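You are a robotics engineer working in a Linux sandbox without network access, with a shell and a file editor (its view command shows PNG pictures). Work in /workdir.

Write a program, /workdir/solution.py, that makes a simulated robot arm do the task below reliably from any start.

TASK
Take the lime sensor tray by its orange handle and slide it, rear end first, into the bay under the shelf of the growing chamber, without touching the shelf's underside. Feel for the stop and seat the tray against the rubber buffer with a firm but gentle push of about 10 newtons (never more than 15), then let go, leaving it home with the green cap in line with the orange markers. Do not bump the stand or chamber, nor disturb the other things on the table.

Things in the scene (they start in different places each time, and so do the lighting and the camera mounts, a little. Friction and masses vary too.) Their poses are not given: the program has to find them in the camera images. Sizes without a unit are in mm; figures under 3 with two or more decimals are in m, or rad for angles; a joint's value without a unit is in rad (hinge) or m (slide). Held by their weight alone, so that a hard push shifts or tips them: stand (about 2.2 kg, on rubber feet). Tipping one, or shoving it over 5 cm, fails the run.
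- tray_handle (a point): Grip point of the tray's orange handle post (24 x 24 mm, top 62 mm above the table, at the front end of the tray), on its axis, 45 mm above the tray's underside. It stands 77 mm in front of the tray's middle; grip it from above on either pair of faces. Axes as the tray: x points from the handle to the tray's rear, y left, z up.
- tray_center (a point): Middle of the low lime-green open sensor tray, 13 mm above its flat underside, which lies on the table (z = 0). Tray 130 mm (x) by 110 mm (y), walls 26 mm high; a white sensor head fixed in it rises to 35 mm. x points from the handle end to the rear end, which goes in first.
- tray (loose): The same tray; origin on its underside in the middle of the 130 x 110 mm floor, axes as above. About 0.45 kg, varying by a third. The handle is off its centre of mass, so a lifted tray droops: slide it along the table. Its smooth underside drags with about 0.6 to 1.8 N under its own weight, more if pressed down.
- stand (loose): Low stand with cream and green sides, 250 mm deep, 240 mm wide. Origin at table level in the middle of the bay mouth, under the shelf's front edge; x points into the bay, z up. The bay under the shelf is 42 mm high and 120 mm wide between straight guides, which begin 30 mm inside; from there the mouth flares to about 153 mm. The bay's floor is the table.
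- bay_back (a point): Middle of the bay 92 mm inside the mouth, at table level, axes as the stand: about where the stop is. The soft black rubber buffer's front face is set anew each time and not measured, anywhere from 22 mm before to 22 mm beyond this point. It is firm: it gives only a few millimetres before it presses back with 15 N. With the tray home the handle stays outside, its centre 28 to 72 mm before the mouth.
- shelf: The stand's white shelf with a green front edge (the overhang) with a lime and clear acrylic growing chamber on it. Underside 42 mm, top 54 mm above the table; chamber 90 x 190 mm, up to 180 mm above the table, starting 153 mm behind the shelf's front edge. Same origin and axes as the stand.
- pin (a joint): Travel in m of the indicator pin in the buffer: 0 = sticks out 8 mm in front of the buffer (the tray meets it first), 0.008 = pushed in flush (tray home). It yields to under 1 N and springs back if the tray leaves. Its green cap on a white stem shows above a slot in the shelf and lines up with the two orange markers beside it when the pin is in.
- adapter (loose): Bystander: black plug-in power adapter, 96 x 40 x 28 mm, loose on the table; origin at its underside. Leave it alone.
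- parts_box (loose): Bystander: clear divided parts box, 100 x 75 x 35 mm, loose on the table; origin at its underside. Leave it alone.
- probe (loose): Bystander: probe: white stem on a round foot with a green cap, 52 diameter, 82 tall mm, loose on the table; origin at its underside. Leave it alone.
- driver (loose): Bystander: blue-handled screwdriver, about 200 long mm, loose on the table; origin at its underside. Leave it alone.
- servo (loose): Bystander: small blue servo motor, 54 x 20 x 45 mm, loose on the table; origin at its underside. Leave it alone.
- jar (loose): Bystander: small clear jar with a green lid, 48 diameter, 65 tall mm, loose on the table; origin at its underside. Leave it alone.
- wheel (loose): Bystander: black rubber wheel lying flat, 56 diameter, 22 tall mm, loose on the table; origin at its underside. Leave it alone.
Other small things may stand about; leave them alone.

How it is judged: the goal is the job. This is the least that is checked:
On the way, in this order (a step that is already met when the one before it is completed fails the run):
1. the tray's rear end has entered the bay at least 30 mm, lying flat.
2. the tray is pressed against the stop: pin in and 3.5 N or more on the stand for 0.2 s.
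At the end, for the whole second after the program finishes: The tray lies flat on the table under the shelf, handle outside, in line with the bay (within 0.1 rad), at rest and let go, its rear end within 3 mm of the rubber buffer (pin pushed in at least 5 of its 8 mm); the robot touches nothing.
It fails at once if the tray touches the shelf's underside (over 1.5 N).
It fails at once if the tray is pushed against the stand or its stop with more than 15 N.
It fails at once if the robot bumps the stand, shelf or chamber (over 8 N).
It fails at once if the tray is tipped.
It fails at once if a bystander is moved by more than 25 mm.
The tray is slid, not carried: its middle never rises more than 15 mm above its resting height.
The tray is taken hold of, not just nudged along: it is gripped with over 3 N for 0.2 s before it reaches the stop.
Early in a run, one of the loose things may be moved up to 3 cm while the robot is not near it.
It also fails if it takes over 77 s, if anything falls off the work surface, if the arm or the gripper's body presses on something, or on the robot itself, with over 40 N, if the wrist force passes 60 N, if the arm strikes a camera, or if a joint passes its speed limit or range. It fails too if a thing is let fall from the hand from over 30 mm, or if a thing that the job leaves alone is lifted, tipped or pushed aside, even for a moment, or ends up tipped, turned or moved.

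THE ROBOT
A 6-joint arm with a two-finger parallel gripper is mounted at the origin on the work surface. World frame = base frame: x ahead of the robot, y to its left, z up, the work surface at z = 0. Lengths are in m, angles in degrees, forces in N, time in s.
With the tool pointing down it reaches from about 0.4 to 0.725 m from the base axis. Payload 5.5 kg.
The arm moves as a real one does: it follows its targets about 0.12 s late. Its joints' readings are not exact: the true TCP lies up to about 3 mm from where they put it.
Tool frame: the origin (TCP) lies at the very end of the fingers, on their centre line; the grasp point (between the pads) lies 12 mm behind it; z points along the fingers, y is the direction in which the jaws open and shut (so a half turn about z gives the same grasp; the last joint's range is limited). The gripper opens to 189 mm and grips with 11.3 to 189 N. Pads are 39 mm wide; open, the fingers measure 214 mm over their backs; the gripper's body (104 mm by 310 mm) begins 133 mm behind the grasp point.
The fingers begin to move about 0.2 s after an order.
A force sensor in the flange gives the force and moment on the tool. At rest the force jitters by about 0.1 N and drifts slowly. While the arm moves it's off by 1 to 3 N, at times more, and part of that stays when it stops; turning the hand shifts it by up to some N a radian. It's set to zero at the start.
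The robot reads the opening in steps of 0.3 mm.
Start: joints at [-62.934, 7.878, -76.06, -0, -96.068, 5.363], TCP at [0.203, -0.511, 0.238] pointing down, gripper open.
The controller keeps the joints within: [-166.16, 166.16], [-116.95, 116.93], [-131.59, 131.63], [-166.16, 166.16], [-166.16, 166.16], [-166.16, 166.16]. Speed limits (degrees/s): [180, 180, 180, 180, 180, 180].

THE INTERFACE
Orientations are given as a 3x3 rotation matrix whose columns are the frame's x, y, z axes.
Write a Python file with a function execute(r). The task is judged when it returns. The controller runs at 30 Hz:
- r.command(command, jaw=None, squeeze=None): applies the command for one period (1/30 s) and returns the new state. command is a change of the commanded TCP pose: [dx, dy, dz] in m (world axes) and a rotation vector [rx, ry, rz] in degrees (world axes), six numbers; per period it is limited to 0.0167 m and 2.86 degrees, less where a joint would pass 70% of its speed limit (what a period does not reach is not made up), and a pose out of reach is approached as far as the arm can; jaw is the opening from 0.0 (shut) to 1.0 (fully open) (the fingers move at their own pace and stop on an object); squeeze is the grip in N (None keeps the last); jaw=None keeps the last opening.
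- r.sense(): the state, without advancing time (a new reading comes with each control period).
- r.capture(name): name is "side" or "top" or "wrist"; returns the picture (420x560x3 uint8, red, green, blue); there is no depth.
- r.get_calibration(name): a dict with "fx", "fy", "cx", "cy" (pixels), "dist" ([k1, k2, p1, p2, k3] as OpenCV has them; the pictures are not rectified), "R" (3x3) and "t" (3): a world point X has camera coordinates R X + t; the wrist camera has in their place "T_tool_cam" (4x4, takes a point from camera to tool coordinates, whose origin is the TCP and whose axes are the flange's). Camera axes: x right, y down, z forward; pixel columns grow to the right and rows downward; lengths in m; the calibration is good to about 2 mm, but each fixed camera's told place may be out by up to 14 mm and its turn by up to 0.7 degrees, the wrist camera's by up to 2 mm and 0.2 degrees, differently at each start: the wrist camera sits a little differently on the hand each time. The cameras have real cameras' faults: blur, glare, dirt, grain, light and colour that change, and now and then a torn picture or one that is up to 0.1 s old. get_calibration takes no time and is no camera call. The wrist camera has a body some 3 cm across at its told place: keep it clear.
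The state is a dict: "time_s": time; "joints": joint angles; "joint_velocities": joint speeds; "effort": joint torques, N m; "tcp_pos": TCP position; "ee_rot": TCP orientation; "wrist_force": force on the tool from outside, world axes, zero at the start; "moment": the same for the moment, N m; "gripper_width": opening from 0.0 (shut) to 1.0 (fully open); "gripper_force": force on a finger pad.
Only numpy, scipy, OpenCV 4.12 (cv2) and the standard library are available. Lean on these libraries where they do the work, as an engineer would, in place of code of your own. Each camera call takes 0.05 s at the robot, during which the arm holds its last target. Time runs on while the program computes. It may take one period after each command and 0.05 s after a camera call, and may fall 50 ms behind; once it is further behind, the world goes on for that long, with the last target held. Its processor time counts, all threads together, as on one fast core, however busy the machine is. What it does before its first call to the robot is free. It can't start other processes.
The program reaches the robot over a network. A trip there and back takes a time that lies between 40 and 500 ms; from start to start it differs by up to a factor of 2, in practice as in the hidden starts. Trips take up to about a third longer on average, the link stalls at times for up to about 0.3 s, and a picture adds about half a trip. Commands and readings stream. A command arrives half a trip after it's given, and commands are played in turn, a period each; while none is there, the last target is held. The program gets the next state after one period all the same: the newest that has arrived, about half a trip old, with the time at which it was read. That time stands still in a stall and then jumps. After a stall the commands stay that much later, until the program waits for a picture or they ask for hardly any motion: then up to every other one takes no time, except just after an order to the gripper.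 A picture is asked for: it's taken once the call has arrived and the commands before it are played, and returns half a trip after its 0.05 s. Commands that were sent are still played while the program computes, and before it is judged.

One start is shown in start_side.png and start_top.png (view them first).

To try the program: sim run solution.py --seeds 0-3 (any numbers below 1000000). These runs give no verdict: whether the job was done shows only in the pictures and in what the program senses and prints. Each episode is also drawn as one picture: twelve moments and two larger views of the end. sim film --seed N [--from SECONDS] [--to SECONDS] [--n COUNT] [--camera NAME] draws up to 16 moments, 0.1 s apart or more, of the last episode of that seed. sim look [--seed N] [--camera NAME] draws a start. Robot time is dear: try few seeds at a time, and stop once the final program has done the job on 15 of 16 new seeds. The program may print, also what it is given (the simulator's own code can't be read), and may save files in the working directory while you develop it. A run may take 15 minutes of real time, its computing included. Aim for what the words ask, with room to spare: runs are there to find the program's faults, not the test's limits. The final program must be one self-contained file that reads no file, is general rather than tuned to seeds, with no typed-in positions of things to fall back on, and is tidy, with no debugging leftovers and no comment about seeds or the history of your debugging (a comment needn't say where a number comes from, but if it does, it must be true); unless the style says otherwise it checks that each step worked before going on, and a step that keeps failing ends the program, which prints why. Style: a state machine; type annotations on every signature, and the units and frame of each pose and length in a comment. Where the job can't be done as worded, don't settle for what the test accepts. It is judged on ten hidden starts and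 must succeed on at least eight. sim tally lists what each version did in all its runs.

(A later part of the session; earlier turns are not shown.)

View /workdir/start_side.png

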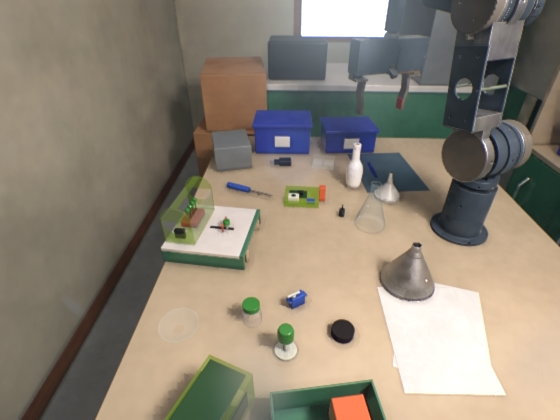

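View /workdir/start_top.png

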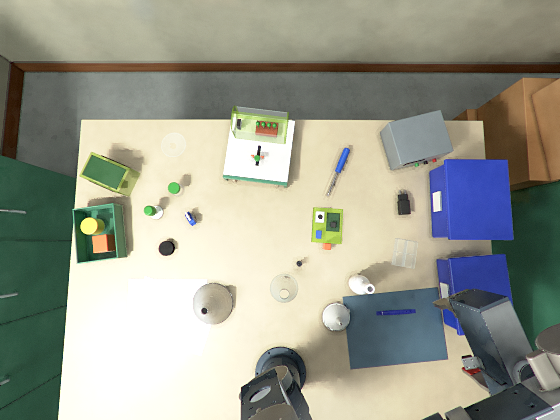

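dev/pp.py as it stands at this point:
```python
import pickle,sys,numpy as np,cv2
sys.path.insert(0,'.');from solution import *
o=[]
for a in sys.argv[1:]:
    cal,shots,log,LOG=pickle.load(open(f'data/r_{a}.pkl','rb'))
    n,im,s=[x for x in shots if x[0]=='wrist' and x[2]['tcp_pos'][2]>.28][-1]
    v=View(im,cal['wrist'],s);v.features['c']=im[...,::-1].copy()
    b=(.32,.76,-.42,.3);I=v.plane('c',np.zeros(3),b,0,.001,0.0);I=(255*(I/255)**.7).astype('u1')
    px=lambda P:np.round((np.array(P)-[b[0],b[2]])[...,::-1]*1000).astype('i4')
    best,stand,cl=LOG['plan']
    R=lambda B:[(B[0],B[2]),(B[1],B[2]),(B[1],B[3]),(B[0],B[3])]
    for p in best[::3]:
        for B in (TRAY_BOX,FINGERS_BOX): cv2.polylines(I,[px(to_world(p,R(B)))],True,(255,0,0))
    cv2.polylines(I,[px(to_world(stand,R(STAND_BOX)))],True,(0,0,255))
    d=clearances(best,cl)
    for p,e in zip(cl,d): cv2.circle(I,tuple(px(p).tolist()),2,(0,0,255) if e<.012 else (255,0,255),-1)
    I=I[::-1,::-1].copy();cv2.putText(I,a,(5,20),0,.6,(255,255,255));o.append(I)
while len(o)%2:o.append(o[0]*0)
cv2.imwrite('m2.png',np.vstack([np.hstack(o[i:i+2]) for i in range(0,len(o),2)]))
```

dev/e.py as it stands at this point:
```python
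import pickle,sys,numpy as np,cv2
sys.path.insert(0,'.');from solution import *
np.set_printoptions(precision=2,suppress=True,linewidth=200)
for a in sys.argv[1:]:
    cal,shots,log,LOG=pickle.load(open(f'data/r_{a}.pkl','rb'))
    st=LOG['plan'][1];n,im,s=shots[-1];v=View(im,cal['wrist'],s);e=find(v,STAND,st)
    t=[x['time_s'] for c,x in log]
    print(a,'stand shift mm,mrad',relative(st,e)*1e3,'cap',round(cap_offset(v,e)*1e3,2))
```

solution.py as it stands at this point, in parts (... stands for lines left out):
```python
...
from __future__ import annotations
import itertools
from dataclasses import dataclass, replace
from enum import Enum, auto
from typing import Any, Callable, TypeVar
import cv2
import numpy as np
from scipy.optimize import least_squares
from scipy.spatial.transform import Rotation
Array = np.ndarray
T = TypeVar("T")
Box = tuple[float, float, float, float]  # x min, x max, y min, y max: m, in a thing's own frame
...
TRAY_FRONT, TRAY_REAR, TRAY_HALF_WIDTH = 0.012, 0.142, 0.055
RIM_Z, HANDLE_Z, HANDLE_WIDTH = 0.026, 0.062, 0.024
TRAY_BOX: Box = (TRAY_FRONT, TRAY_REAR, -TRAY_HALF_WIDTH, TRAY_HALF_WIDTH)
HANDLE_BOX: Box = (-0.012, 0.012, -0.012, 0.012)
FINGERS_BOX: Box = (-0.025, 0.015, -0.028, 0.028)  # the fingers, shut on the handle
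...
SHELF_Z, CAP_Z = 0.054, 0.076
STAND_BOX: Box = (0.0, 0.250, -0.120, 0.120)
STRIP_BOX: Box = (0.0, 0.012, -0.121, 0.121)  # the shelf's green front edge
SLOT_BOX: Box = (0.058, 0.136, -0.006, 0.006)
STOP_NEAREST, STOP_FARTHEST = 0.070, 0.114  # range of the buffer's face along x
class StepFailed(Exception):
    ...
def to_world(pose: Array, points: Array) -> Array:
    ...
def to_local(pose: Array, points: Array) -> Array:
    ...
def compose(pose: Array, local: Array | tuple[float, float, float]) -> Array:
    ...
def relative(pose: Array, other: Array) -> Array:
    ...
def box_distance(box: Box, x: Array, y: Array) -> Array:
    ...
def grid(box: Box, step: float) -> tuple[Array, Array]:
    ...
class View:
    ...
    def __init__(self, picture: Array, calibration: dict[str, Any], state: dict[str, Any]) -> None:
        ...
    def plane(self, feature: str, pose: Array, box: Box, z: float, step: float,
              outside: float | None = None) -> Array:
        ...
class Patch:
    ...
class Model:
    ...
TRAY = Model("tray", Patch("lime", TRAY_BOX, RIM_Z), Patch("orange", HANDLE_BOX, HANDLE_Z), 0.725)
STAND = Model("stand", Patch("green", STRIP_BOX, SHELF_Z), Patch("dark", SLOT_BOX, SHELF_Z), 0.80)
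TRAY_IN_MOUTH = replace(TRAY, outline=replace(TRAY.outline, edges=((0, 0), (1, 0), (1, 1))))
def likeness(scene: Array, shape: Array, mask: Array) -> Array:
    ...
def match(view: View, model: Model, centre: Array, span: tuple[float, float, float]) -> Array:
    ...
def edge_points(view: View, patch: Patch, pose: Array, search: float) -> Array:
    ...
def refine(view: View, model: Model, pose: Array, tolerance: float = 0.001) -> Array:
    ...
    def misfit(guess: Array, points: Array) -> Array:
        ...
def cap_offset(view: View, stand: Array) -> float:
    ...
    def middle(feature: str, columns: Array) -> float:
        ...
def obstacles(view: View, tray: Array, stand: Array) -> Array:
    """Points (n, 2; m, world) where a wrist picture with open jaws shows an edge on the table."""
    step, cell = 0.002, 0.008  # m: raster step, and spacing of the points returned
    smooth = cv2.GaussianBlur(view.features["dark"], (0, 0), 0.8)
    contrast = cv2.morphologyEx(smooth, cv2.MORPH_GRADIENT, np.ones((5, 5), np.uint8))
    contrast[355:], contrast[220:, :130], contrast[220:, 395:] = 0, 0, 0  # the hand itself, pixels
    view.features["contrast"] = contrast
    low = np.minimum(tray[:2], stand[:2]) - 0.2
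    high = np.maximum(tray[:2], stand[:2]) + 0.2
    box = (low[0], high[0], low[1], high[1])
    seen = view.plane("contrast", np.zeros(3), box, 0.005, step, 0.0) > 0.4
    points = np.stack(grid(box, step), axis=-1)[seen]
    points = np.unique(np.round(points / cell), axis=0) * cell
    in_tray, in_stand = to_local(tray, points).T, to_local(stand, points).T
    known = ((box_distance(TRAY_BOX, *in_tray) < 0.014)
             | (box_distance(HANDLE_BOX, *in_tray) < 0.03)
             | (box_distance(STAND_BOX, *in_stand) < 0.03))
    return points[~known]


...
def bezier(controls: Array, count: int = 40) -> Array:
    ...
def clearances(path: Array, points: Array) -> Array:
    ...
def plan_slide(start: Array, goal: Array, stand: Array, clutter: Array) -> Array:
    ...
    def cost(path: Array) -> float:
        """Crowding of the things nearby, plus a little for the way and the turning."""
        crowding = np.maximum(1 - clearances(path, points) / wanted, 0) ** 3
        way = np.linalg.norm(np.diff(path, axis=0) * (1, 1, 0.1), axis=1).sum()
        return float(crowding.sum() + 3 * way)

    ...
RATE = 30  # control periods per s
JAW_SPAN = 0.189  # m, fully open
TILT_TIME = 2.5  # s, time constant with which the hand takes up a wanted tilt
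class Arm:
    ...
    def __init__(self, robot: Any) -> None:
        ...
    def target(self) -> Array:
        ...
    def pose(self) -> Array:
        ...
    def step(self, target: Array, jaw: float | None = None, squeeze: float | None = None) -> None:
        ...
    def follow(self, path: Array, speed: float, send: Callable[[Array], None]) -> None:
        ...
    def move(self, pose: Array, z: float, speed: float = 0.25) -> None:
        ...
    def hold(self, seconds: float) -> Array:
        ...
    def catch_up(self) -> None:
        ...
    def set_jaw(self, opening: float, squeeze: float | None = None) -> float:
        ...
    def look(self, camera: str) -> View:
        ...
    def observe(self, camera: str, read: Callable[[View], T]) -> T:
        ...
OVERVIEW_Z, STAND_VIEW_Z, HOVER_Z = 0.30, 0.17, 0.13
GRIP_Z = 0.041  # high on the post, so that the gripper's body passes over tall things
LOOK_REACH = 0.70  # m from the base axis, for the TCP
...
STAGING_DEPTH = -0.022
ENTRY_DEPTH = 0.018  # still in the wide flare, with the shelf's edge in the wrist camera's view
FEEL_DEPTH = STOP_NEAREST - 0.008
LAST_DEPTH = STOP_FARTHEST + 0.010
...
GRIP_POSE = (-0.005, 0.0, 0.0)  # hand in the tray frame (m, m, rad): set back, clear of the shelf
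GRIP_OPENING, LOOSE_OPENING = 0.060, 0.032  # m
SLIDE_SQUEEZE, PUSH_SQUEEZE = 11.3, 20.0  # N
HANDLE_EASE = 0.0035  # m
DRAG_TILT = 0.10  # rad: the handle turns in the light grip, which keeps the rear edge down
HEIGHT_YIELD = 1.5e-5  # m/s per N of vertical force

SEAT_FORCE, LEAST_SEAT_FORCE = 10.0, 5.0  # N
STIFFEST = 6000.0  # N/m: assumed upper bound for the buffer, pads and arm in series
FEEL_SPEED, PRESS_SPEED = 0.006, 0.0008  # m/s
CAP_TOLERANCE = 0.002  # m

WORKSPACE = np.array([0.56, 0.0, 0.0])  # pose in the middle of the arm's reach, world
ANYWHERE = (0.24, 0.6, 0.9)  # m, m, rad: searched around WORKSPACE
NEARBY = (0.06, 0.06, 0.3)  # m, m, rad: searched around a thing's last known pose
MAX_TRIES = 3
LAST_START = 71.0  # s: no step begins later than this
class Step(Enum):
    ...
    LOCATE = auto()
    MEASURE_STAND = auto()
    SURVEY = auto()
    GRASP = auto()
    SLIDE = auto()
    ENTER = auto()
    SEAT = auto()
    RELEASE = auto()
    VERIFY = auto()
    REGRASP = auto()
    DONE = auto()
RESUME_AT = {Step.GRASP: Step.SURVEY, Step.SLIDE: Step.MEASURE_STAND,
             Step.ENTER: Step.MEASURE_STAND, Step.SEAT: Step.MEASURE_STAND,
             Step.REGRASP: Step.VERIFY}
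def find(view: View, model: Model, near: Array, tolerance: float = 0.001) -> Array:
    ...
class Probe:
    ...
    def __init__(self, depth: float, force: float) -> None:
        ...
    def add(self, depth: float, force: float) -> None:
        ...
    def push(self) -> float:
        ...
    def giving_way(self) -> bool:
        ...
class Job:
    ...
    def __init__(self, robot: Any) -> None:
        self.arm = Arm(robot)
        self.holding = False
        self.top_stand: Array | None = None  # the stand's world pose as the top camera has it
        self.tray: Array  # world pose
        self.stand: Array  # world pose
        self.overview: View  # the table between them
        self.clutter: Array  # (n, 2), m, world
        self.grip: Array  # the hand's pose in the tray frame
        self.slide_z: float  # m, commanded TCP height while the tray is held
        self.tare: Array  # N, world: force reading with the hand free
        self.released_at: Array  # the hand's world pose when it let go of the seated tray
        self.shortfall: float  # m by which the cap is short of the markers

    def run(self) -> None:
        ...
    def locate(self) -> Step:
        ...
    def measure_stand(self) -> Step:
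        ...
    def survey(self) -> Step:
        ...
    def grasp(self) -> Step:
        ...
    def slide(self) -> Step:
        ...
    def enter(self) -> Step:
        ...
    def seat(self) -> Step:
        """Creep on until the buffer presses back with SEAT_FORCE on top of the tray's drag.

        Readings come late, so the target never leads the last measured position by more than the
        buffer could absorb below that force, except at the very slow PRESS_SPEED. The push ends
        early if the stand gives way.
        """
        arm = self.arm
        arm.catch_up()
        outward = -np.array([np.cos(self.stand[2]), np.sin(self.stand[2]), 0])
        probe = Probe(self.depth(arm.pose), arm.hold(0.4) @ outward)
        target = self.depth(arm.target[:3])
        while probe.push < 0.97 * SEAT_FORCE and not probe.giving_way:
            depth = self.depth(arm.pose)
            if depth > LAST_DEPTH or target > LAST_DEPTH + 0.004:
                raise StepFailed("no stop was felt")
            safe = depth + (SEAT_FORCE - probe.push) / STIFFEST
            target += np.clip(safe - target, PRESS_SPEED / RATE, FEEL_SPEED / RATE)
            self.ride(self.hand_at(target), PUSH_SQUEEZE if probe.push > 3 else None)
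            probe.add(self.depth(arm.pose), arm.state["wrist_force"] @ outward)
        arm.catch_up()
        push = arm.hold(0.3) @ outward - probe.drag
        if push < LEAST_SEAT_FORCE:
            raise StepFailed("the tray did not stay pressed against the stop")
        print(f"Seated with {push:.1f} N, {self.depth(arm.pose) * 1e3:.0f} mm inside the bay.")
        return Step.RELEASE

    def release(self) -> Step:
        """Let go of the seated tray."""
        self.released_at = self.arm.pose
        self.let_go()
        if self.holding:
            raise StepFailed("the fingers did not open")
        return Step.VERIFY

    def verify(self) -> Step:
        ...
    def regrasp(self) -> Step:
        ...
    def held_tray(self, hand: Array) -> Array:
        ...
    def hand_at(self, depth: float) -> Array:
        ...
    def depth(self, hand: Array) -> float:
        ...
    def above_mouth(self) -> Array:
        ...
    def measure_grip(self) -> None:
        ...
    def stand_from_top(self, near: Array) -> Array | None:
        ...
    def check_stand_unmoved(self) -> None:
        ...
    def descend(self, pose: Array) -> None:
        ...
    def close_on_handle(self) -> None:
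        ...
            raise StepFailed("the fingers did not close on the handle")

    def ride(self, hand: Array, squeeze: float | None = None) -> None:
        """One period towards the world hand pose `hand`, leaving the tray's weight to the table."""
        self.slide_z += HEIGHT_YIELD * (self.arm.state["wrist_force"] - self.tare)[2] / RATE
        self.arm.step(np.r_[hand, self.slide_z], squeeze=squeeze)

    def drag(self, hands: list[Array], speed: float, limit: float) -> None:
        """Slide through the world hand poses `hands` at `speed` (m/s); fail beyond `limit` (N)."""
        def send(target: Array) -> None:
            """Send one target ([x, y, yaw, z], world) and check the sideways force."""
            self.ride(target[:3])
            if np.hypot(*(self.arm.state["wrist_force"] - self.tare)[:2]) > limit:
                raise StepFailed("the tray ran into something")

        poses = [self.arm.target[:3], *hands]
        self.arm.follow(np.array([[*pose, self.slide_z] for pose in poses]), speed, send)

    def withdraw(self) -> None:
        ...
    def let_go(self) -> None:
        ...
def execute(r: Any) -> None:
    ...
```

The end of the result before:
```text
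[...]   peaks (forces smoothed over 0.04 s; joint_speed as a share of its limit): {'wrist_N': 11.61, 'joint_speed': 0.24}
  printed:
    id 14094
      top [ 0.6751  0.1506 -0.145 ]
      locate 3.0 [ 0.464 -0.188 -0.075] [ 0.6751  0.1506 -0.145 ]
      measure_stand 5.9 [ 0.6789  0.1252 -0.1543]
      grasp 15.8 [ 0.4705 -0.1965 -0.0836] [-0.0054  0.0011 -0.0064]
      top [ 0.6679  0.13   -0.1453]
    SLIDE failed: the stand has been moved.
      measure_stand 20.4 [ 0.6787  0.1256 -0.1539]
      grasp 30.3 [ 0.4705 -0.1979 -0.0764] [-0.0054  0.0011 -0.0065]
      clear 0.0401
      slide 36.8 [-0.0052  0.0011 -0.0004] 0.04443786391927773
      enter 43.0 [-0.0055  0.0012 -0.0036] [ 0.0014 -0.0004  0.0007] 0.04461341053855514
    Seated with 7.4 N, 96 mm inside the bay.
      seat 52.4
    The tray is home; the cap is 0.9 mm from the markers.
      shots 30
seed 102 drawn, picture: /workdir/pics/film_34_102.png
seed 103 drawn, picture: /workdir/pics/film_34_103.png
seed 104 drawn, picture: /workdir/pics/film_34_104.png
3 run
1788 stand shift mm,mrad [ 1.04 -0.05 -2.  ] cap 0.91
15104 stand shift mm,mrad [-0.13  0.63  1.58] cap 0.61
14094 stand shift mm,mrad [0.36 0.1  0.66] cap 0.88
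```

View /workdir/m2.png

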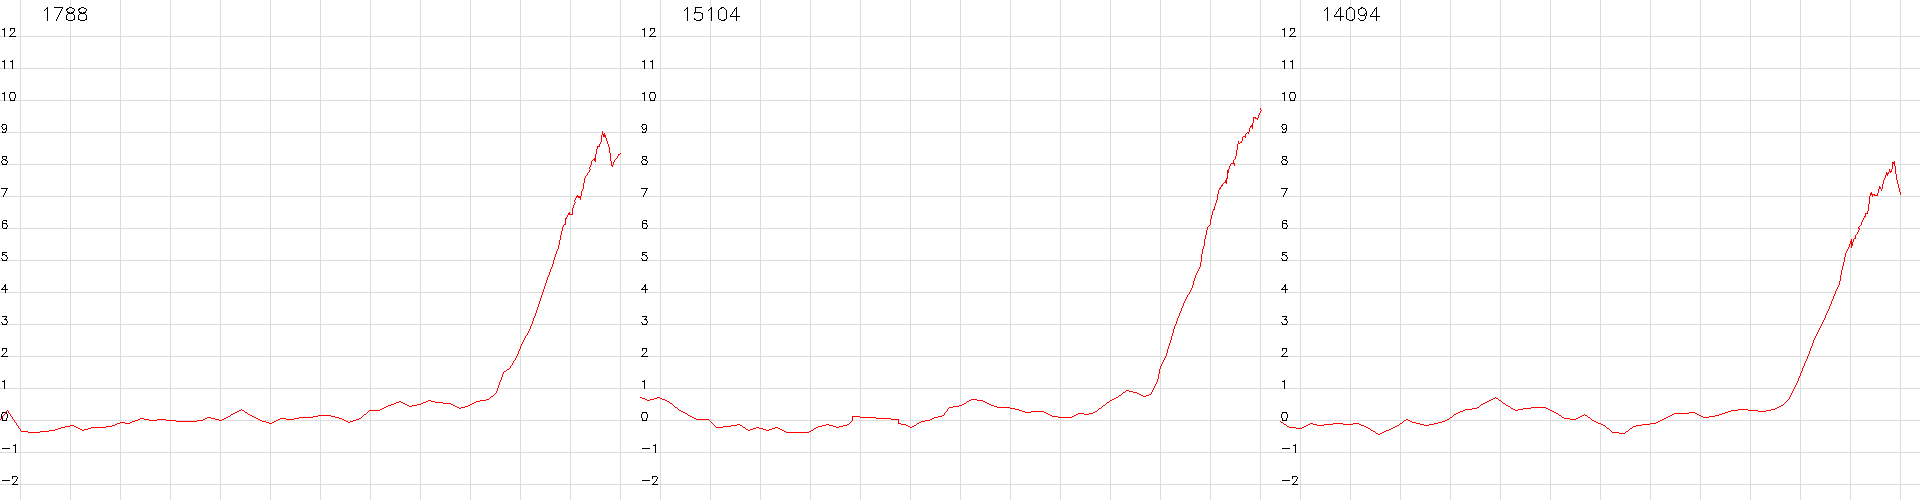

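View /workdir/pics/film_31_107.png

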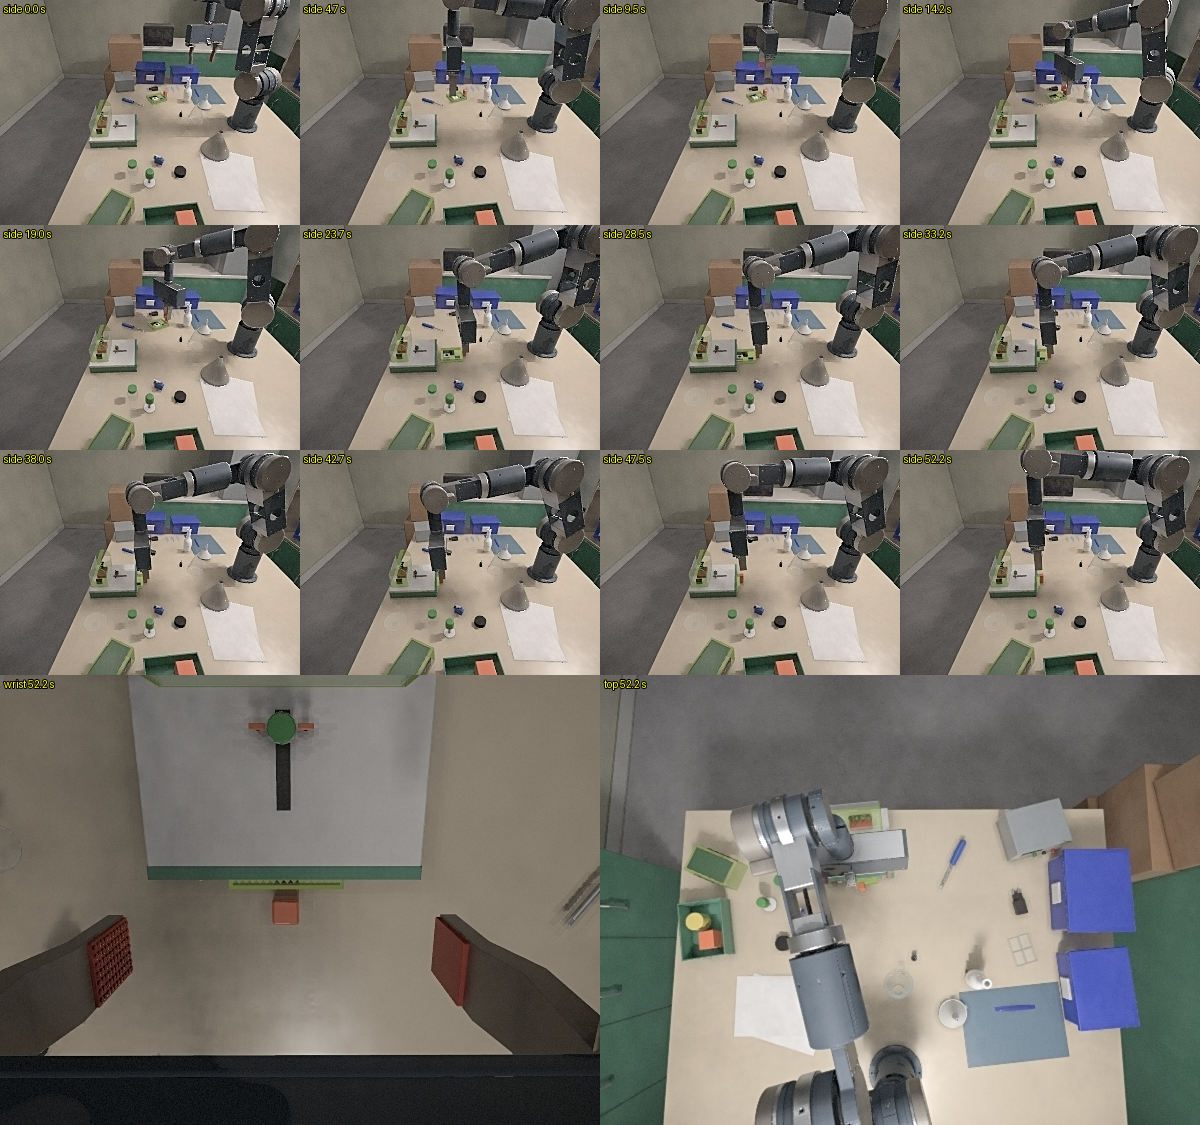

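```bash
cd /workdir; python3 dev/pp.py 1788 15104 3055 6367; sim film --seed 102 --from 14 --to 47 --n 4 --camera top
```

View /workdir/m2.png

```text
picture: /workdir/pics/part_0_102.png
```

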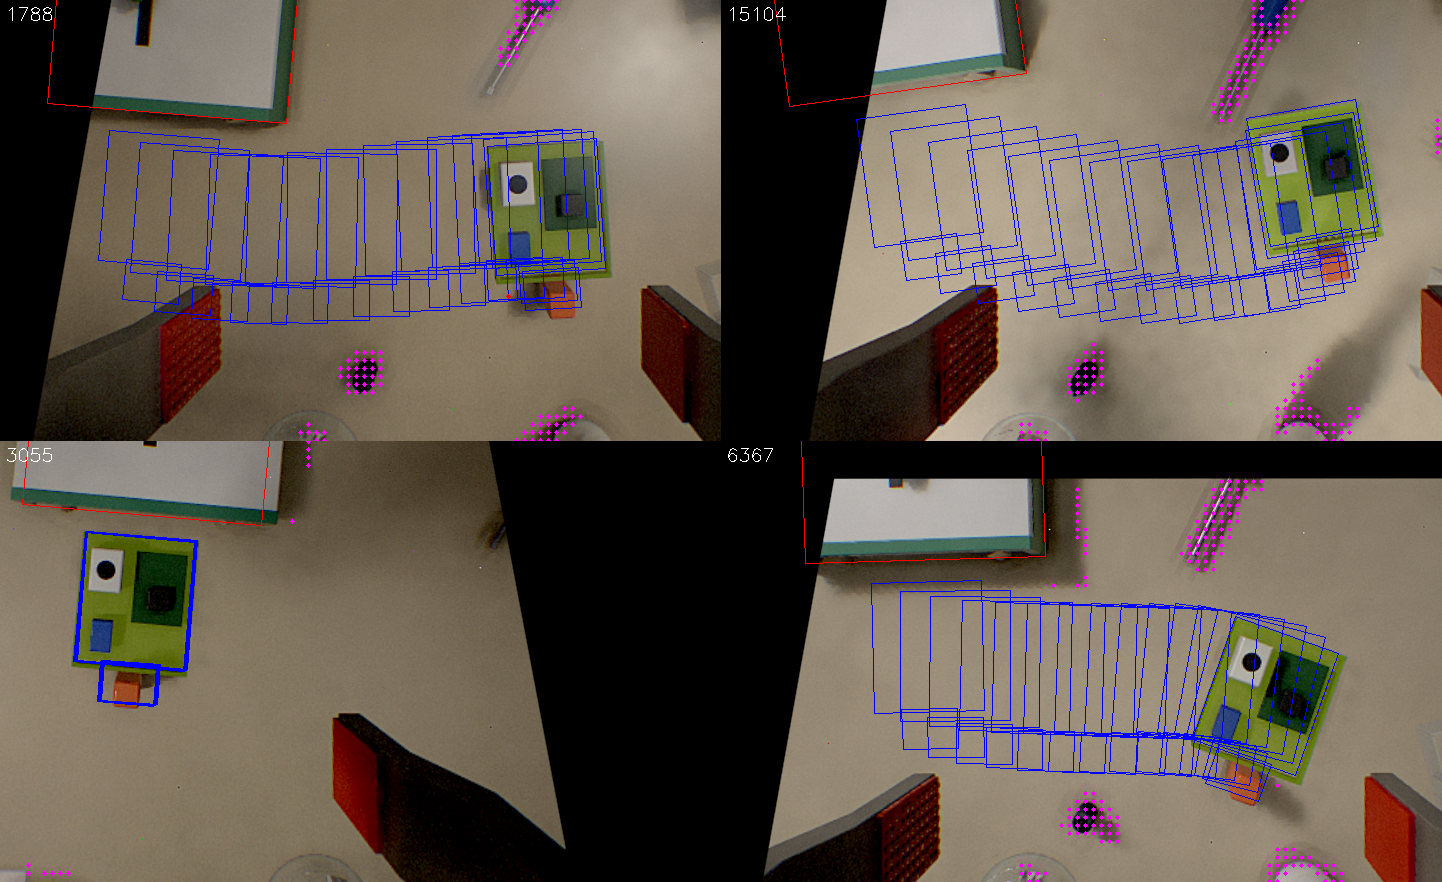

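```bash
cd /workdir; python3 - <<'E'
s=open('solution.py').read()
def rep(a,b):
    global s
    assert s.count(a)==1,a
    s=s.replace(a,b)
rep('''    """Points (n, 2; m, world) where a wrist picture with open jaws shows an edge on the table."""
''','''    """Points (n, 2; m, world) where a wrist picture with open jaws shows something on the table.

    Things show as strong edges or, like bare metal shafts, as faint thin lines.
    """
''')
rep('''    contrast = cv2.morphologyEx(smooth, cv2.MORPH_GRADIENT, np.ones((5, 5), np.uint8))
    contrast[355:], contrast[220:, :130], contrast[220:, 395:] = 0, 0, 0  # the hand itself, pixels
    view.features["contrast"] = contrast
''','''    edges, light_lines, dark_lines = (
        cv2.morphologyEx(smooth, operation, np.ones((size, size), np.uint8)) for operation, size in
        ((cv2.MORPH_GRADIENT, 5), (cv2.MORPH_TOPHAT, 9), (cv2.MORPH_BLACKHAT, 9)))
    things = ((edges > 0.4) | (np.maximum(light_lines, dark_lines) > 0.11)).astype(np.float32)
    things[355:], things[220:, :130], things[220:, 395:] = 0, 0, 0  # the hand itself, in pixels
    view.features["things"] = things
''')
rep('view.plane("contrast", np.zeros(3), box, 0.005, step, 0.0) > 0.4','view.plane("things", np.zeros(3), box, 0.005, step, 0.0) > 0.5')
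open('solution.py','w').write(s)
E
cat > dev/ob.py <<'E'
import pickle,sys,glob,numpy as np,cv2
sys.path.insert(0,'.');from solution import *
o=[]
for f in sorted(glob.glob('data/r_*')):
    cal,shots,log,LOG=pickle.load(open(f,'rb'))
    if '3055' in f: continue
    k=[i for i,x in enumerate(shots) if x[0]=='wrist' and x[2]['tcp_pos'][2]>.28][-1]
    V=[View(shots[i][1],cal['wrist'],shots[i][2]) for i in (k,k+1)]
    old,stand,_=LOG['plan'];tray=find(V[1],TRAY,old[0])
    cl=np.unique(np.vstack([obstacles(v,tray,stand) for v in V]),axis=0)
    best=plan_slide(tray,old[-1],stand,cl)
    v=V[0];v.features['c']=shots[k][1][...,::-1].copy()
    b=(.34,.74,-.40,.1);I=v.plane('c',np.zeros(3),b,0,.001,0.0);I=(255*(I/255)**.7).astype('u1')
    px=lambda P:np.round((np.array(P)-[b[0],b[2]])[...,::-1]*1000).astype('i4')
    R=lambda B:[(B[0],B[2]),(B[1],B[2]),(B[1],B[3]),(B[0],B[3])]
    for p in best[::4]:
        for B in (TRAY_BOX,FINGERS_BOX): cv2.polylines(I,[px(to_world(p,R(B)))],True,(255,0,0))
    d=clearances(best,cl)
    for p,e in zip(cl,d): cv2.circle(I,tuple(px(p).tolist()),2,(0,0,255) if e<.012 else (255,0,255),-1)
    I=I[::-1,::-1].copy();cv2.putText(I,f[7:-4],(5,20),0,.6,(255,255,255));o.append(I)
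while len(o)%4:o.append(o[0]*0)
cv2.imwrite('m2.png',np.vstack([np.hstack(o[i:i+4]) for i in range(0,len(o),4)]))
E
python3 dev/ob.py
```

View /workdir/m2.png

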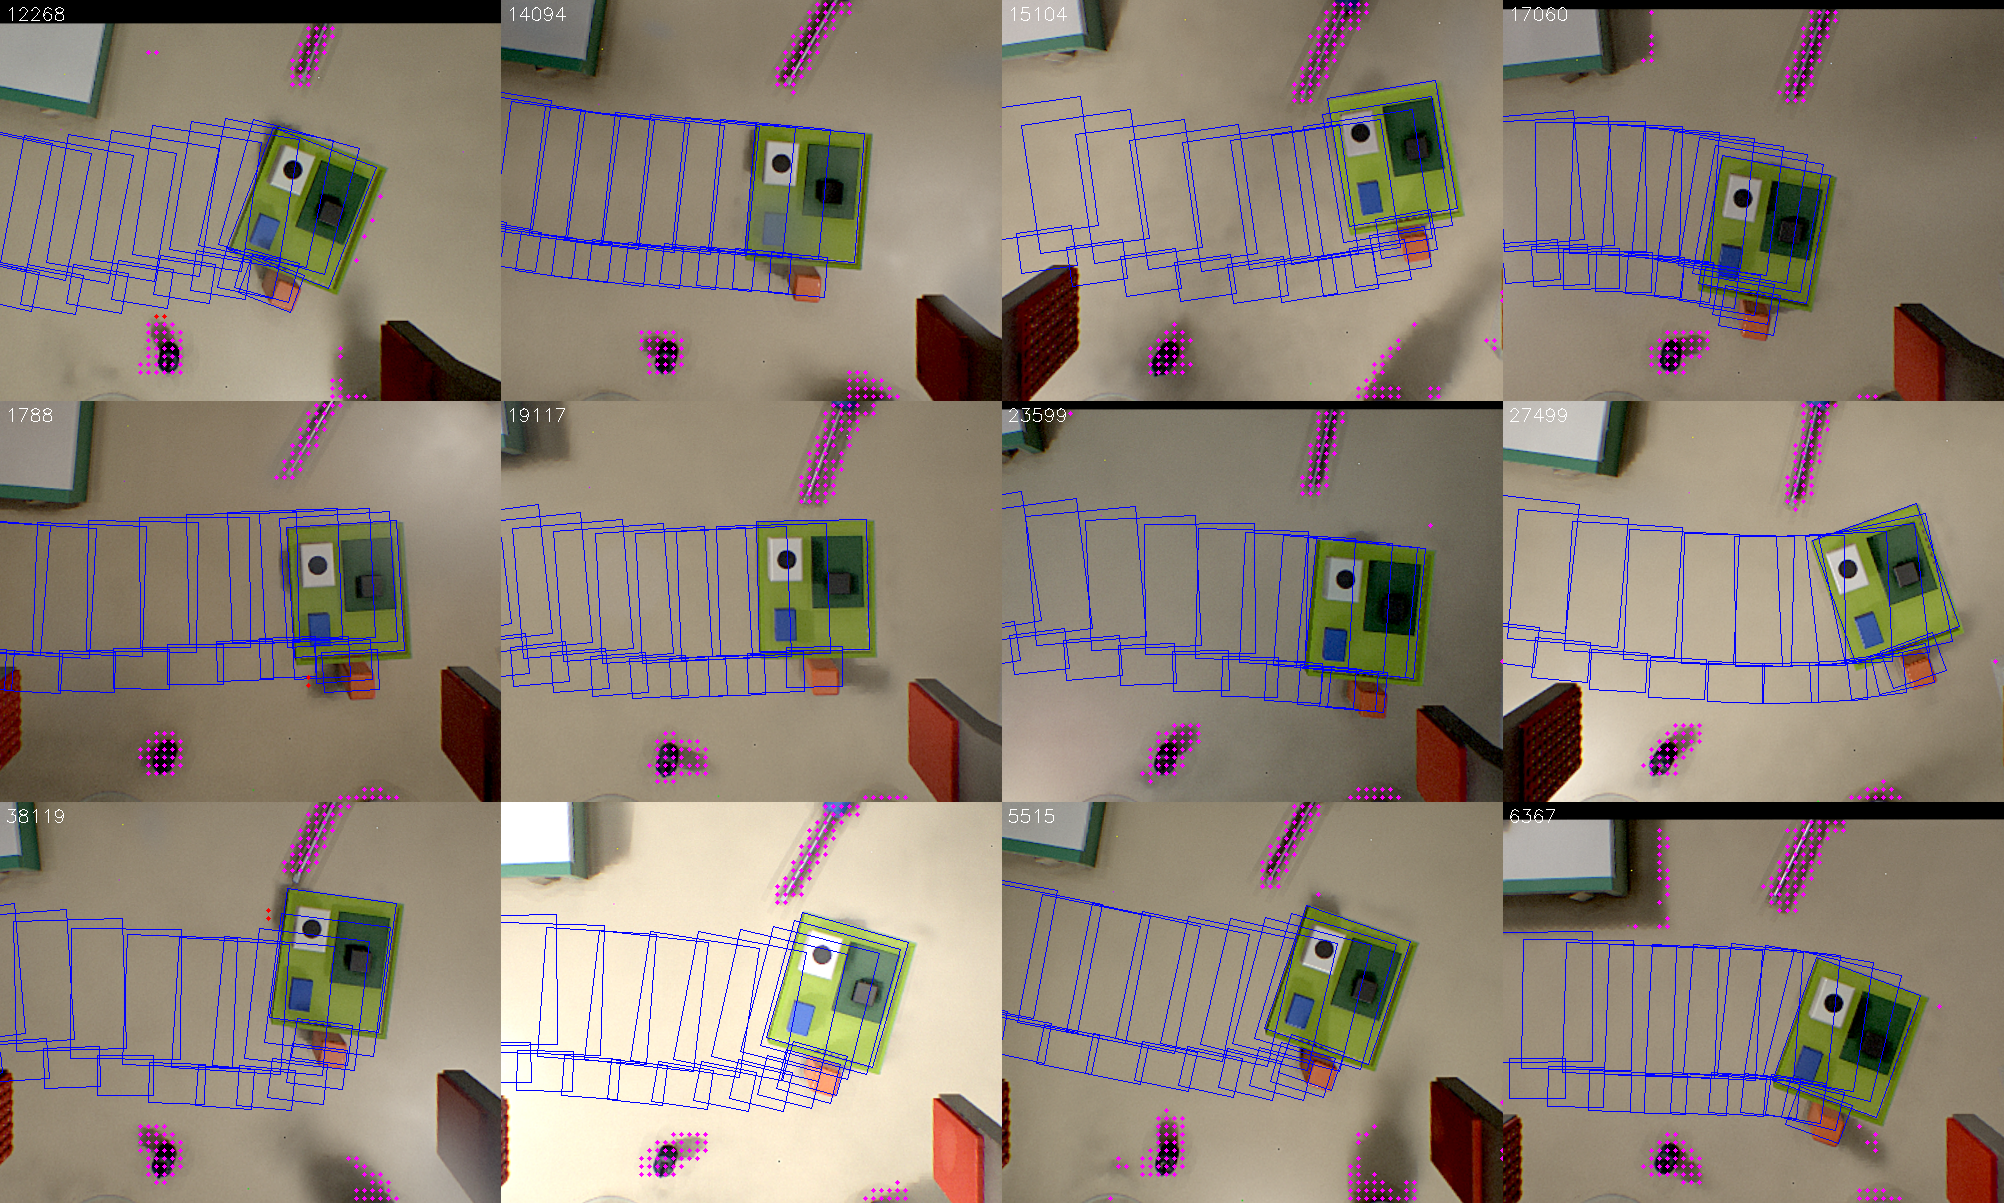

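```bash
cd /workdir; python3 - <<'E'
s=open('solution.py').read()
def rep(a,b):
    global s
    assert s.count(a)==1,a
    s=s.replace(a,b)
rep('''    things = ((edges > 0.4) | (np.maximum(light_lines, dark_lines) > 0.11)).astype(np.float32)
''','''    lines = np.maximum(light_lines, dark_lines)
    above_grain = max(0.11, 4 * np.median(lines[:220]))
    things = ((edges > 0.4) | (lines > above_grain)).astype(np.float32)
''')
rep("crowding = np.maximum(1 - clearances(path, points) / wanted, 0) ** 3","crowding = np.clip(1 - clearances(path, points) / wanted, 0, 1.3) ** 3")
open('solution.py','w').write(s)
E
cp m2.png m3.png; python3 dev/ob.py; python3 -c "
import cv2,numpy as np
a,b=cv2.imread('m2.png'),cv2.imread('m3.png');d=(a!=b).any(2)
print([int(d[i*401:(i+1)*401,j*501:(j+1)*501].sum()) for i in range(3) for j in range(4)])"
sim run solution.py --seeds 200-207 | grep -v drawn | tee f2.txt
```

```text
[0, 0, 0, 0, 0, 0, 0, 0, 0, 0, 0, 0]
seed 200: ran (60.17 s, 1.24 s of it while the program computed)
  peaks (forces smoothed over 0.04 s; joint_speed as a share of its limit): {'wrist_N': 13.09, 'joint_speed': 0.24}
  printed:
    SLIDE failed: the stand has been moved.
    Seated with 9.8 N, 92 mm inside the bay.
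    The tray is home; the cap is 0.7 mm from the markers.
seed 201: ran (47.58 s, 0.98 s of it while the program computed)
  peaks (forces smoothed over 0.04 s; joint_speed as a share of its limit): {'wrist_N': 11.63, 'joint_speed': 0.25}
  printed:
    Seated with 8.9 N, 106 mm inside the bay.
    The tray is home; the cap is 1.0 mm from the markers.
seed 202: ran (47.8 s, 0.96 s of it while the program computed)
  peaks (forces smoothed over 0.04 s; joint_speed as a share of its limit): {'wrist_N': 10.97, 'joint_speed': 0.23}
  printed:
    Seated with 7.6 N, 103 mm inside the bay.
    The tray is home; the cap is 0.6 mm from the markers.
seed 203: ran (41.98 s, 0.99 s of it while the program computed)
  peaks (forces smoothed over 0.04 s; joint_speed as a share of its limit): {'wrist_N': 9.95, 'joint_speed': 0.27}
  printed:
    Seated with 8.2 N, 82 mm inside the bay.
    The tray is home; the cap is 0.7 mm from the markers.
seed 204: ran (75.23 s, 1.02 s of it while the program computed)
  peaks (forces smoothed over 0.04 s; joint_speed as a share of its limit): {'wrist_N': 16.63, 'joint_speed': 0.25}
  printed:
    Seated with 9.8 N, 99 mm inside the bay.
    The cap is 3.6 mm short of the markers.
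    Seated with 9.3 N, 95 mm inside the bay.
    The cap is 2.0 mm short of the markers.
    Seated with 9.8 N, 92 mm inside the bay.
    Stopped before RELEASE: time has run out.
seed 205: ran (44.98 s, 0.97 s of it while the program computed)
  peaks (forces smoothed over 0.04 s; joint_speed as a share of its limit): {'wrist_N': 10.92, 'joint_speed': 0.25}
  printed:
    Seated with 8.0 N, 92 mm inside the bay.
    The tray is home; the cap is 1.0 mm from the markers.
seed 206: ran (45.78 s, 0.9 s of it while the program computed)
  peaks (forces smoothed over 0.04 s; joint_speed as a share of its limit): {'wrist_N': 12.72, 'joint_speed': 0.27}
  printed:
    Seated with 9.9 N, 84 mm inside the bay.
    The tray is home; the cap is 0.4 mm from the markers.
seed 207: ran (43.42 s, 0.94 s of it while the program computed)
  peaks (forces smoothed over 0.04 s; joint_speed as a share of its limit): {'wrist_N': 11.11, 'joint_speed': 0.23}
  printed:
    Seated with 7.9 N, 93 mm inside the bay.
    The tray is home; the cap is 1.9 mm from the markers.
8 run
```

```bash
cd /workdir; python3 - <<'E'
s=open('solution.py').read()
def rep(a,b):
    global s
    assert s.count(a)==1,a
    s=s.replace(a,b)
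rep('''        """Let go of the seated tray."""
        self.released_at = self.arm.pose
''','''        """Ease the push off, lest the buffer throw the tray back, and let go."""
        arm, probe = self.arm, self.probe
        target = self.depth(arm.target[:3])
        farthest_back = target - EASE_TRAVEL
        while probe.push > RELEASE_FORCE and target > farthest_back:
            target -= EASE_SPEED / RATE
            self.feel(target)
        self.released_at = arm.pose
''')
rep('''        outward = -np.array([np.cos(self.stand[2]), np.sin(self.stand[2]), 0])
        probe = Probe(self.depth(arm.pose), arm.hold(0.4) @ outward)
''','''        probe = self.probe = Probe(self.depth(arm.pose), self.resistance(arm.hold(0.4)))
''')
rep('''            self.ride(self.hand_at(target), PUSH_SQUEEZE if probe.push > 3 else None)
            probe.add(self.depth(arm.pose), arm.state["wrist_force"] @ outward)
''','''            self.feel(target)
''')
rep("push = arm.hold(0.3) @ outward - probe.drag","push = self.resistance(arm.hold(0.3)) - probe.drag")
rep('''    def drag(self, hands''','''    def resistance(self, force: Array) -> float:
        """The part (N) of a force reading (world) that points out of the bay."""
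        return -float(force[:2] @ (np.cos(self.stand[2]), np.sin(self.stand[2])))

    def feel(self, depth: float) -> None:
        """One period towards `depth` (m, stand frame), recording the force against the tray."""
        self.ride(self.hand_at(depth), PUSH_SQUEEZE if self.probe.push > 3 else None)
        self.probe.add(self.depth(self.arm.pose), self.resistance(self.arm.state["wrist_force"]))

    def drag(self, hands''')
rep("        self.released_at: Array","        self.probe: Probe  # what was felt on the way to the stop\n        self.released_at: Array")
rep("SEAT_FORCE, LEAST_SEAT_FORCE = 10.0, 5.0  # N","SEAT_FORCE, LEAST_SEAT_FORCE, RELEASE_FORCE = 10.0, 5.0, 4.5  # N")
rep("FEEL_SPEED, PRESS_SPEED = 0.006, 0.0008  # m/s\n","FEEL_SPEED, PRESS_SPEED, EASE_SPEED = 0.006, 0.0008, 0.0025  # m/s\nEASE_TRAVEL = 0.007  # m, at most; much of it is lost in the joints as they reverse\n")
open('solution.py','w').write(s)
E
cat solution.py dev/z_wrap.py - > dev/try.py <<'E'
_rl=Job.release
def _r(self):
    LOG['t']=self.arm.state['time_s'];LOG['stand']=self.stand;LOG['drag']=self.probe.drag;return _rl(self)
Job.release=_r
E
cat > dev/u.py <<'E'
import pickle,sys,numpy as np
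for a in sys.argv[1:]:
    cal,shots,log,LOG=pickle.load(open(f'data/r_{a}.pkl','rb'));y=LOG['stand'][2];u=np.array([np.cos(y),np.sin(y),0])
    P=np.cumsum([c[:3] for c,s in log],0)+[.2034,-.5108,.238];x0=None
    for (c,s),p in list(zip(log,P))[::3]:
        if LOG['t']-.1<s['time_s']<LOG['t']+3.2:
            if x0 is None:x0=s['tcp_pos']@u
            print(f"{s['time_s']-LOG['t']:.2f} cmd {(p@u-x0)*1e3:.2f} x {(s['tcp_pos']@u-x0)*1e3:.2f} z {s['tcp_pos'][2]*1e3:.2f} F {-s['wrist_force']@u-LOG['drag']:.1f} g {s['gripper_force']:.0f}")
E
sim run dev/try.py --seeds 204 | tee o.txt;sim run dev/try.py --seeds 207 | tee -a o.txt; ids=$(awk '$1=="id"{print $2}' o.txt); python3 dev/e.py $ids; python3 dev/u.py $ids
```

```text
seed 204: ran (74.63 s, 1.02 s of it while the program computed)
  peaks (forces smoothed over 0.04 s; joint_speed as a share of its limit): {'wrist_N': 17.12, 'joint_speed': 0.25}
  printed:
    id 22793
      locate 2.9 [ 0.456 -0.26  -0.225] [ 0.6796  0.1495 -0.113 ]
      measure_stand 5.9 [ 0.668   0.1601 -0.1129]
      grasp 16.2 [ 0.445  -0.2772 -0.2234] [-0.0055  0.001  -0.0062]
      clear -0.0165
      slide 24.8 [-0.0052  0.001   0.0001] 0.04451345788477829
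      enter 30.9 [-0.0056  0.0011 -0.0029] [ 0.0015 -0.0007  0.0015] 0.04470238390749672
    Seated with 9.9 N, 99 mm inside the bay.
      seat 41.9
    The cap is 2.8 mm short of the markers.
    Seated with 10.1 N, 95 mm inside the bay.
      seat 60.2
    The cap is 2.7 mm short of the markers.
    Stopped before SEAT: time has run out.
      shots 33
seed 204 drawn, picture: /workdir/pics/film_43_204.png
1 run
seed 207: ran (44.83 s, 0.91 s of it while the program computed)
  peaks (forces smoothed over 0.04 s; joint_speed as a share of its limit): {'wrist_N': 11.03, 'joint_speed': 0.24}
  printed:
    id 21162
      locate 3.2 [ 0.5   -0.152 -0.375] [ 0.6589  0.1083 -0.1007]
      measure_stand 5.6 [ 0.6706  0.1102 -0.1101]
      grasp 15.4 [ 0.518  -0.134  -0.4161] [-0.0051  0.0002 -0.0009]
      clear -0.0227
      slide 21.4 [-0.0051  0.0001  0.0034] 0.044526716596353516
      enter 27.5 [-0.0052  0.0003 -0.0017] [ 0.0011 -0.001   0.0001] 0.04464231574226123
    Seated with 7.9 N, 93 mm inside the bay.
      seat 36.9
    The tray is home; the cap is 0.8 mm from the markers.
      shots 22
seed 207 drawn, picture: /workdir/pics/film_44_207.png
1 run
-0.06 cmd 2.62 x 0.00 z 41.50 F 10.1 g 20
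0.04 cmd 2.54 x 0.00 z 41.49 F 10.1 g 20
0.14 cmd 2.29 x -0.01 z 41.49 F 9.9 g 20
0.24 cmd 2.04 x 0.01 z 41.50 F 10.2 g 20
0.33 cmd 1.79 x -0.01 z 41.48 F 10.0 g 20
0.44 cmd 1.54 x 0.02 z 41.50 F 10.0 g 20
0.54 cmd 1.29 x 0.01 z 41.49 F 9.8 g 20
0.64 cmd 1.04 x -0.00 z 41.49 F 10.1 g 20
0.73 cmd 0.79 x 0.01 z 41.49 F 9.7 g 20
0.84 cmd 0.54 x -0.01 z 41.48 F 10.1 g 20
0.93 cmd 0.29 x -0.00 z 41.50 F 10.1 g 20
1.03 cmd 0.04 x 0.01 z 41.51 F 10.1 g 20
1.13 cmd -0.21 x 0.03 z 41.52 F 7.0 g 20
1.24 cmd -0.46 x 0.09 z 41.71 F 6.3 g 20
1.34 cmd -0.71 x 0.19 z 42.01 F 6.0 g 20
1.44 cmd -0.96 x -0.06 z 42.02 F 4.6 g 20
1.53 cmd -1.13 x -0.33 z 42.02 F 3.8 g 20
1.64 cmd -1.13 x -0.57 z 42.08 F 3.4 g 20
1.73 cmd -1.13 x -0.66 z 42.08 F 3.1 g 20
1.84 cmd -1.13 x 0.28 z 42.51 F -3.0 g 0
2.05 cmd -1.13 x -0.22 z 42.60 F -2.4 g 0
2.16 cmd -1.13 x -0.52 z 42.50 F -2.8 g 0
2.25 cmd -1.13 x -0.66 z 42.46 F -2.9 g 0
2.36 cmd -1.27 x -0.74 z 42.44 F -2.7 g 0
2.46 cmd -1.76 x -0.64 z 42.77 F -2.6 g 0
2.55 cmd -2.68 x -0.41 z 44.13 F -4.6 g 0
2.65 cmd -4.00 x -4.10 z 47.57 F -2.8 g 0
2.76 cmd -5.58 x -5.70 z 58.20 F -1.2 g 0
2.86 cmd -7.22 x -5.97 z 72.35 F -3.3 g 0
2.96 cmd -8.73 x -6.81 z 87.52 F -1.7 g 0
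3.06 cmd -9.93 x -7.86 z 101.35 F -3.2 g 0
3.16 cmd -10.72 x -9.06 z 113.38 F -2.8 g 0
0.00 cmd 1.26 x 0.00 z 45.16 F 7.9 g 20
0.10 cmd 1.01 x 0.01 z 45.16 F 7.8 g 20
0.20 cmd 0.76 x 0.01 z 45.16 F 7.8 g 20
0.30 cmd 0.51 x 0.01 z 45.16 F 7.8 g 20
0.40 cmd 0.26 x 0.02 z 45.16 F 7.8 g 20
0.50 cmd 0.01 x 0.01 z 45.17 F 8.1 g 20
0.59 cmd -0.24 x 0.02 z 45.17 F 7.7 g 20
0.70 cmd -0.49 x 0.01 z 45.15 F 7.6 g 20
0.80 cmd -0.74 x 0.01 z 45.16 F 7.7 g 20
0.89 cmd -0.99 x 0.01 z 45.15 F 7.8 g 20
0.99 cmd -1.24 x 0.02 z 45.16 F 8.0 g 20
1.09 cmd -1.49 x 0.04 z 45.24 F 7.3 g 20
1.19 cmd -1.74 x 0.15 z 45.54 F 5.9 g 20
1.29 cmd -1.99 x 0.29 z 45.88 F 6.1 g 20
1.39 cmd -2.24 x 0.02 z 45.91 F 5.0 g 20
1.49 cmd -2.49 x -0.28 z 45.94 F 3.8 g 20
1.59 cmd -2.49 x -0.53 z 46.00 F 2.8 g 20
1.69 cmd -2.49 x -0.68 z 46.05 F 2.5 g 20
1.79 cmd -2.49 x -0.28 z 46.19 F -1.6 g 0
2.02 cmd -2.49 x -1.15 z 45.86 F -1.5 g 0
2.12 cmd -2.49 x -1.65 z 45.67 F -1.0 g 0
2.22 cmd -2.49 x -1.86 z 45.61 F -1.4 g 0
2.32 cmd -2.56 x -2.01 z 45.55 F -1.2 g 0
2.42 cmd -2.94 x -2.14 z 45.63 F -1.5 g 0
2.52 cmd -3.78 x -1.91 z 46.55 F -1.5 g 0
2.62 cmd -5.06 x -4.12 z 49.23 F -2.8 g 0
2.72 cmd -6.64 x -7.39 z 56.14 F -1.0 g 0
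2.82 cmd -8.34 x -7.66 z 69.00 F -2.5 g 0
2.92 cmd -9.92 x -8.21 z 83.92 F -1.7 g 0
3.02 cmd -11.20 x -9.22 z 98.72 F -2.6 g 0
3.12 cmd -12.04 x -10.36 z 111.73 F -1.5 g 0
Traceback (most recent call last):
  File "/workdir/dev/e.py", line 8, in <module>
    print(a,'stand shift mm,mrad',relative(st,e)*1e3,'cap',round(cap_offset(v,e)*1e3,2))
                                                                 ~~~~~~~~~~^^^^^
  File "/workdir/solution.py", line 249, in cap_offset
    return middle("orange", np.abs(y[0]) > 0.014) - middle("green", np.abs(y[0]) < 0.006)
           ~~~~~~^^^^^^^^^^^^^^^^^^^^^^^^^^^^^^^^
  File "/workdir/solution.py", line 245, in middle
    raise StepFailed("the cap or its markers are not visible")
solution.StepFailed: the cap or its markers are not visible
```

```bash
cd /workdir; python3 dev/pp.py 22793 21162; cat > dev/c.py <<'E'
import pickle,sys,numpy as np,cv2
sys.path.insert(0,'.');from solution import *
o=[]
for a in sys.argv[1:]:
    cal,shots,log,LOG=pickle.load(open(f'data/r_{a}.pkl','rb'));st=LOG['plan'][1]
    for n,im,s in shots:
        if n=='wrist' and .16<s['tcp_pos'][2]<.18:
            v=View(im,cal['wrist'],s);e=find(v,STAND,st);v.features['c']=im[...,::-1].copy()
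            I=v.plane('c',e,(-.08,.145,-.07,.07),.054,.0004,0.0)[::-1,::-1];I=(255*(I/255)**.7).astype('u1').copy()
            b=v.plane('lime',e,(-.09,0,.02,.045),.026,.0002).mean(1);fr=-.09+.0002*np.gradient(b)[:-15].argmax()
            print(a,s['time_s'],relative(st,e).round(4),'cap',round(cap_offset(v,e)*1e3,2),'rear',round((fr+.13)*1e3,1));o.append(I)
cv2.imwrite('m.png',np.hstack(o))
E
python3 dev/c.py 22793 21162
```

View /workdir/m.png

View /workdir/m2.png

```text
22793 5.9 [-0. -0.  0.] cap 8.59 rear 119.2
22793 46.6167 [ 0.0003 -0.0006 -0.0001] cap 1.92 rear 122.6
22793 47.25 [-0.      0.0002  0.0009] cap 1.92 rear 98.2
22793 47.9333 [ 0.0003 -0.0002  0.0007] cap 2.51 rear 122.8
22793 48.5417 [ 0.0002 -0.0002  0.0013] cap 2.76 rear 98.0
22793 64.8833 [ 0.0003 -0.0004 -0.0004] cap 2.67 rear 123.6
21162 5.625 [ 0.  0. -0.] cap 8.42 rear 124.6
21162 41.5083 [ 0.0004 -0.0002 -0.001 ] cap 0.74 rear 91.4
21162 42.1333 [0.0004 0.0001 0.0014] cap 0.64 rear 91.8
21162 42.7583 [ 0.0003  0.0002 -0.0018] cap 0.81 rear 122.8
21162 43.3917 [ 0.0002  0.0002 -0.0024] cap 0.83 rear 91.6
```

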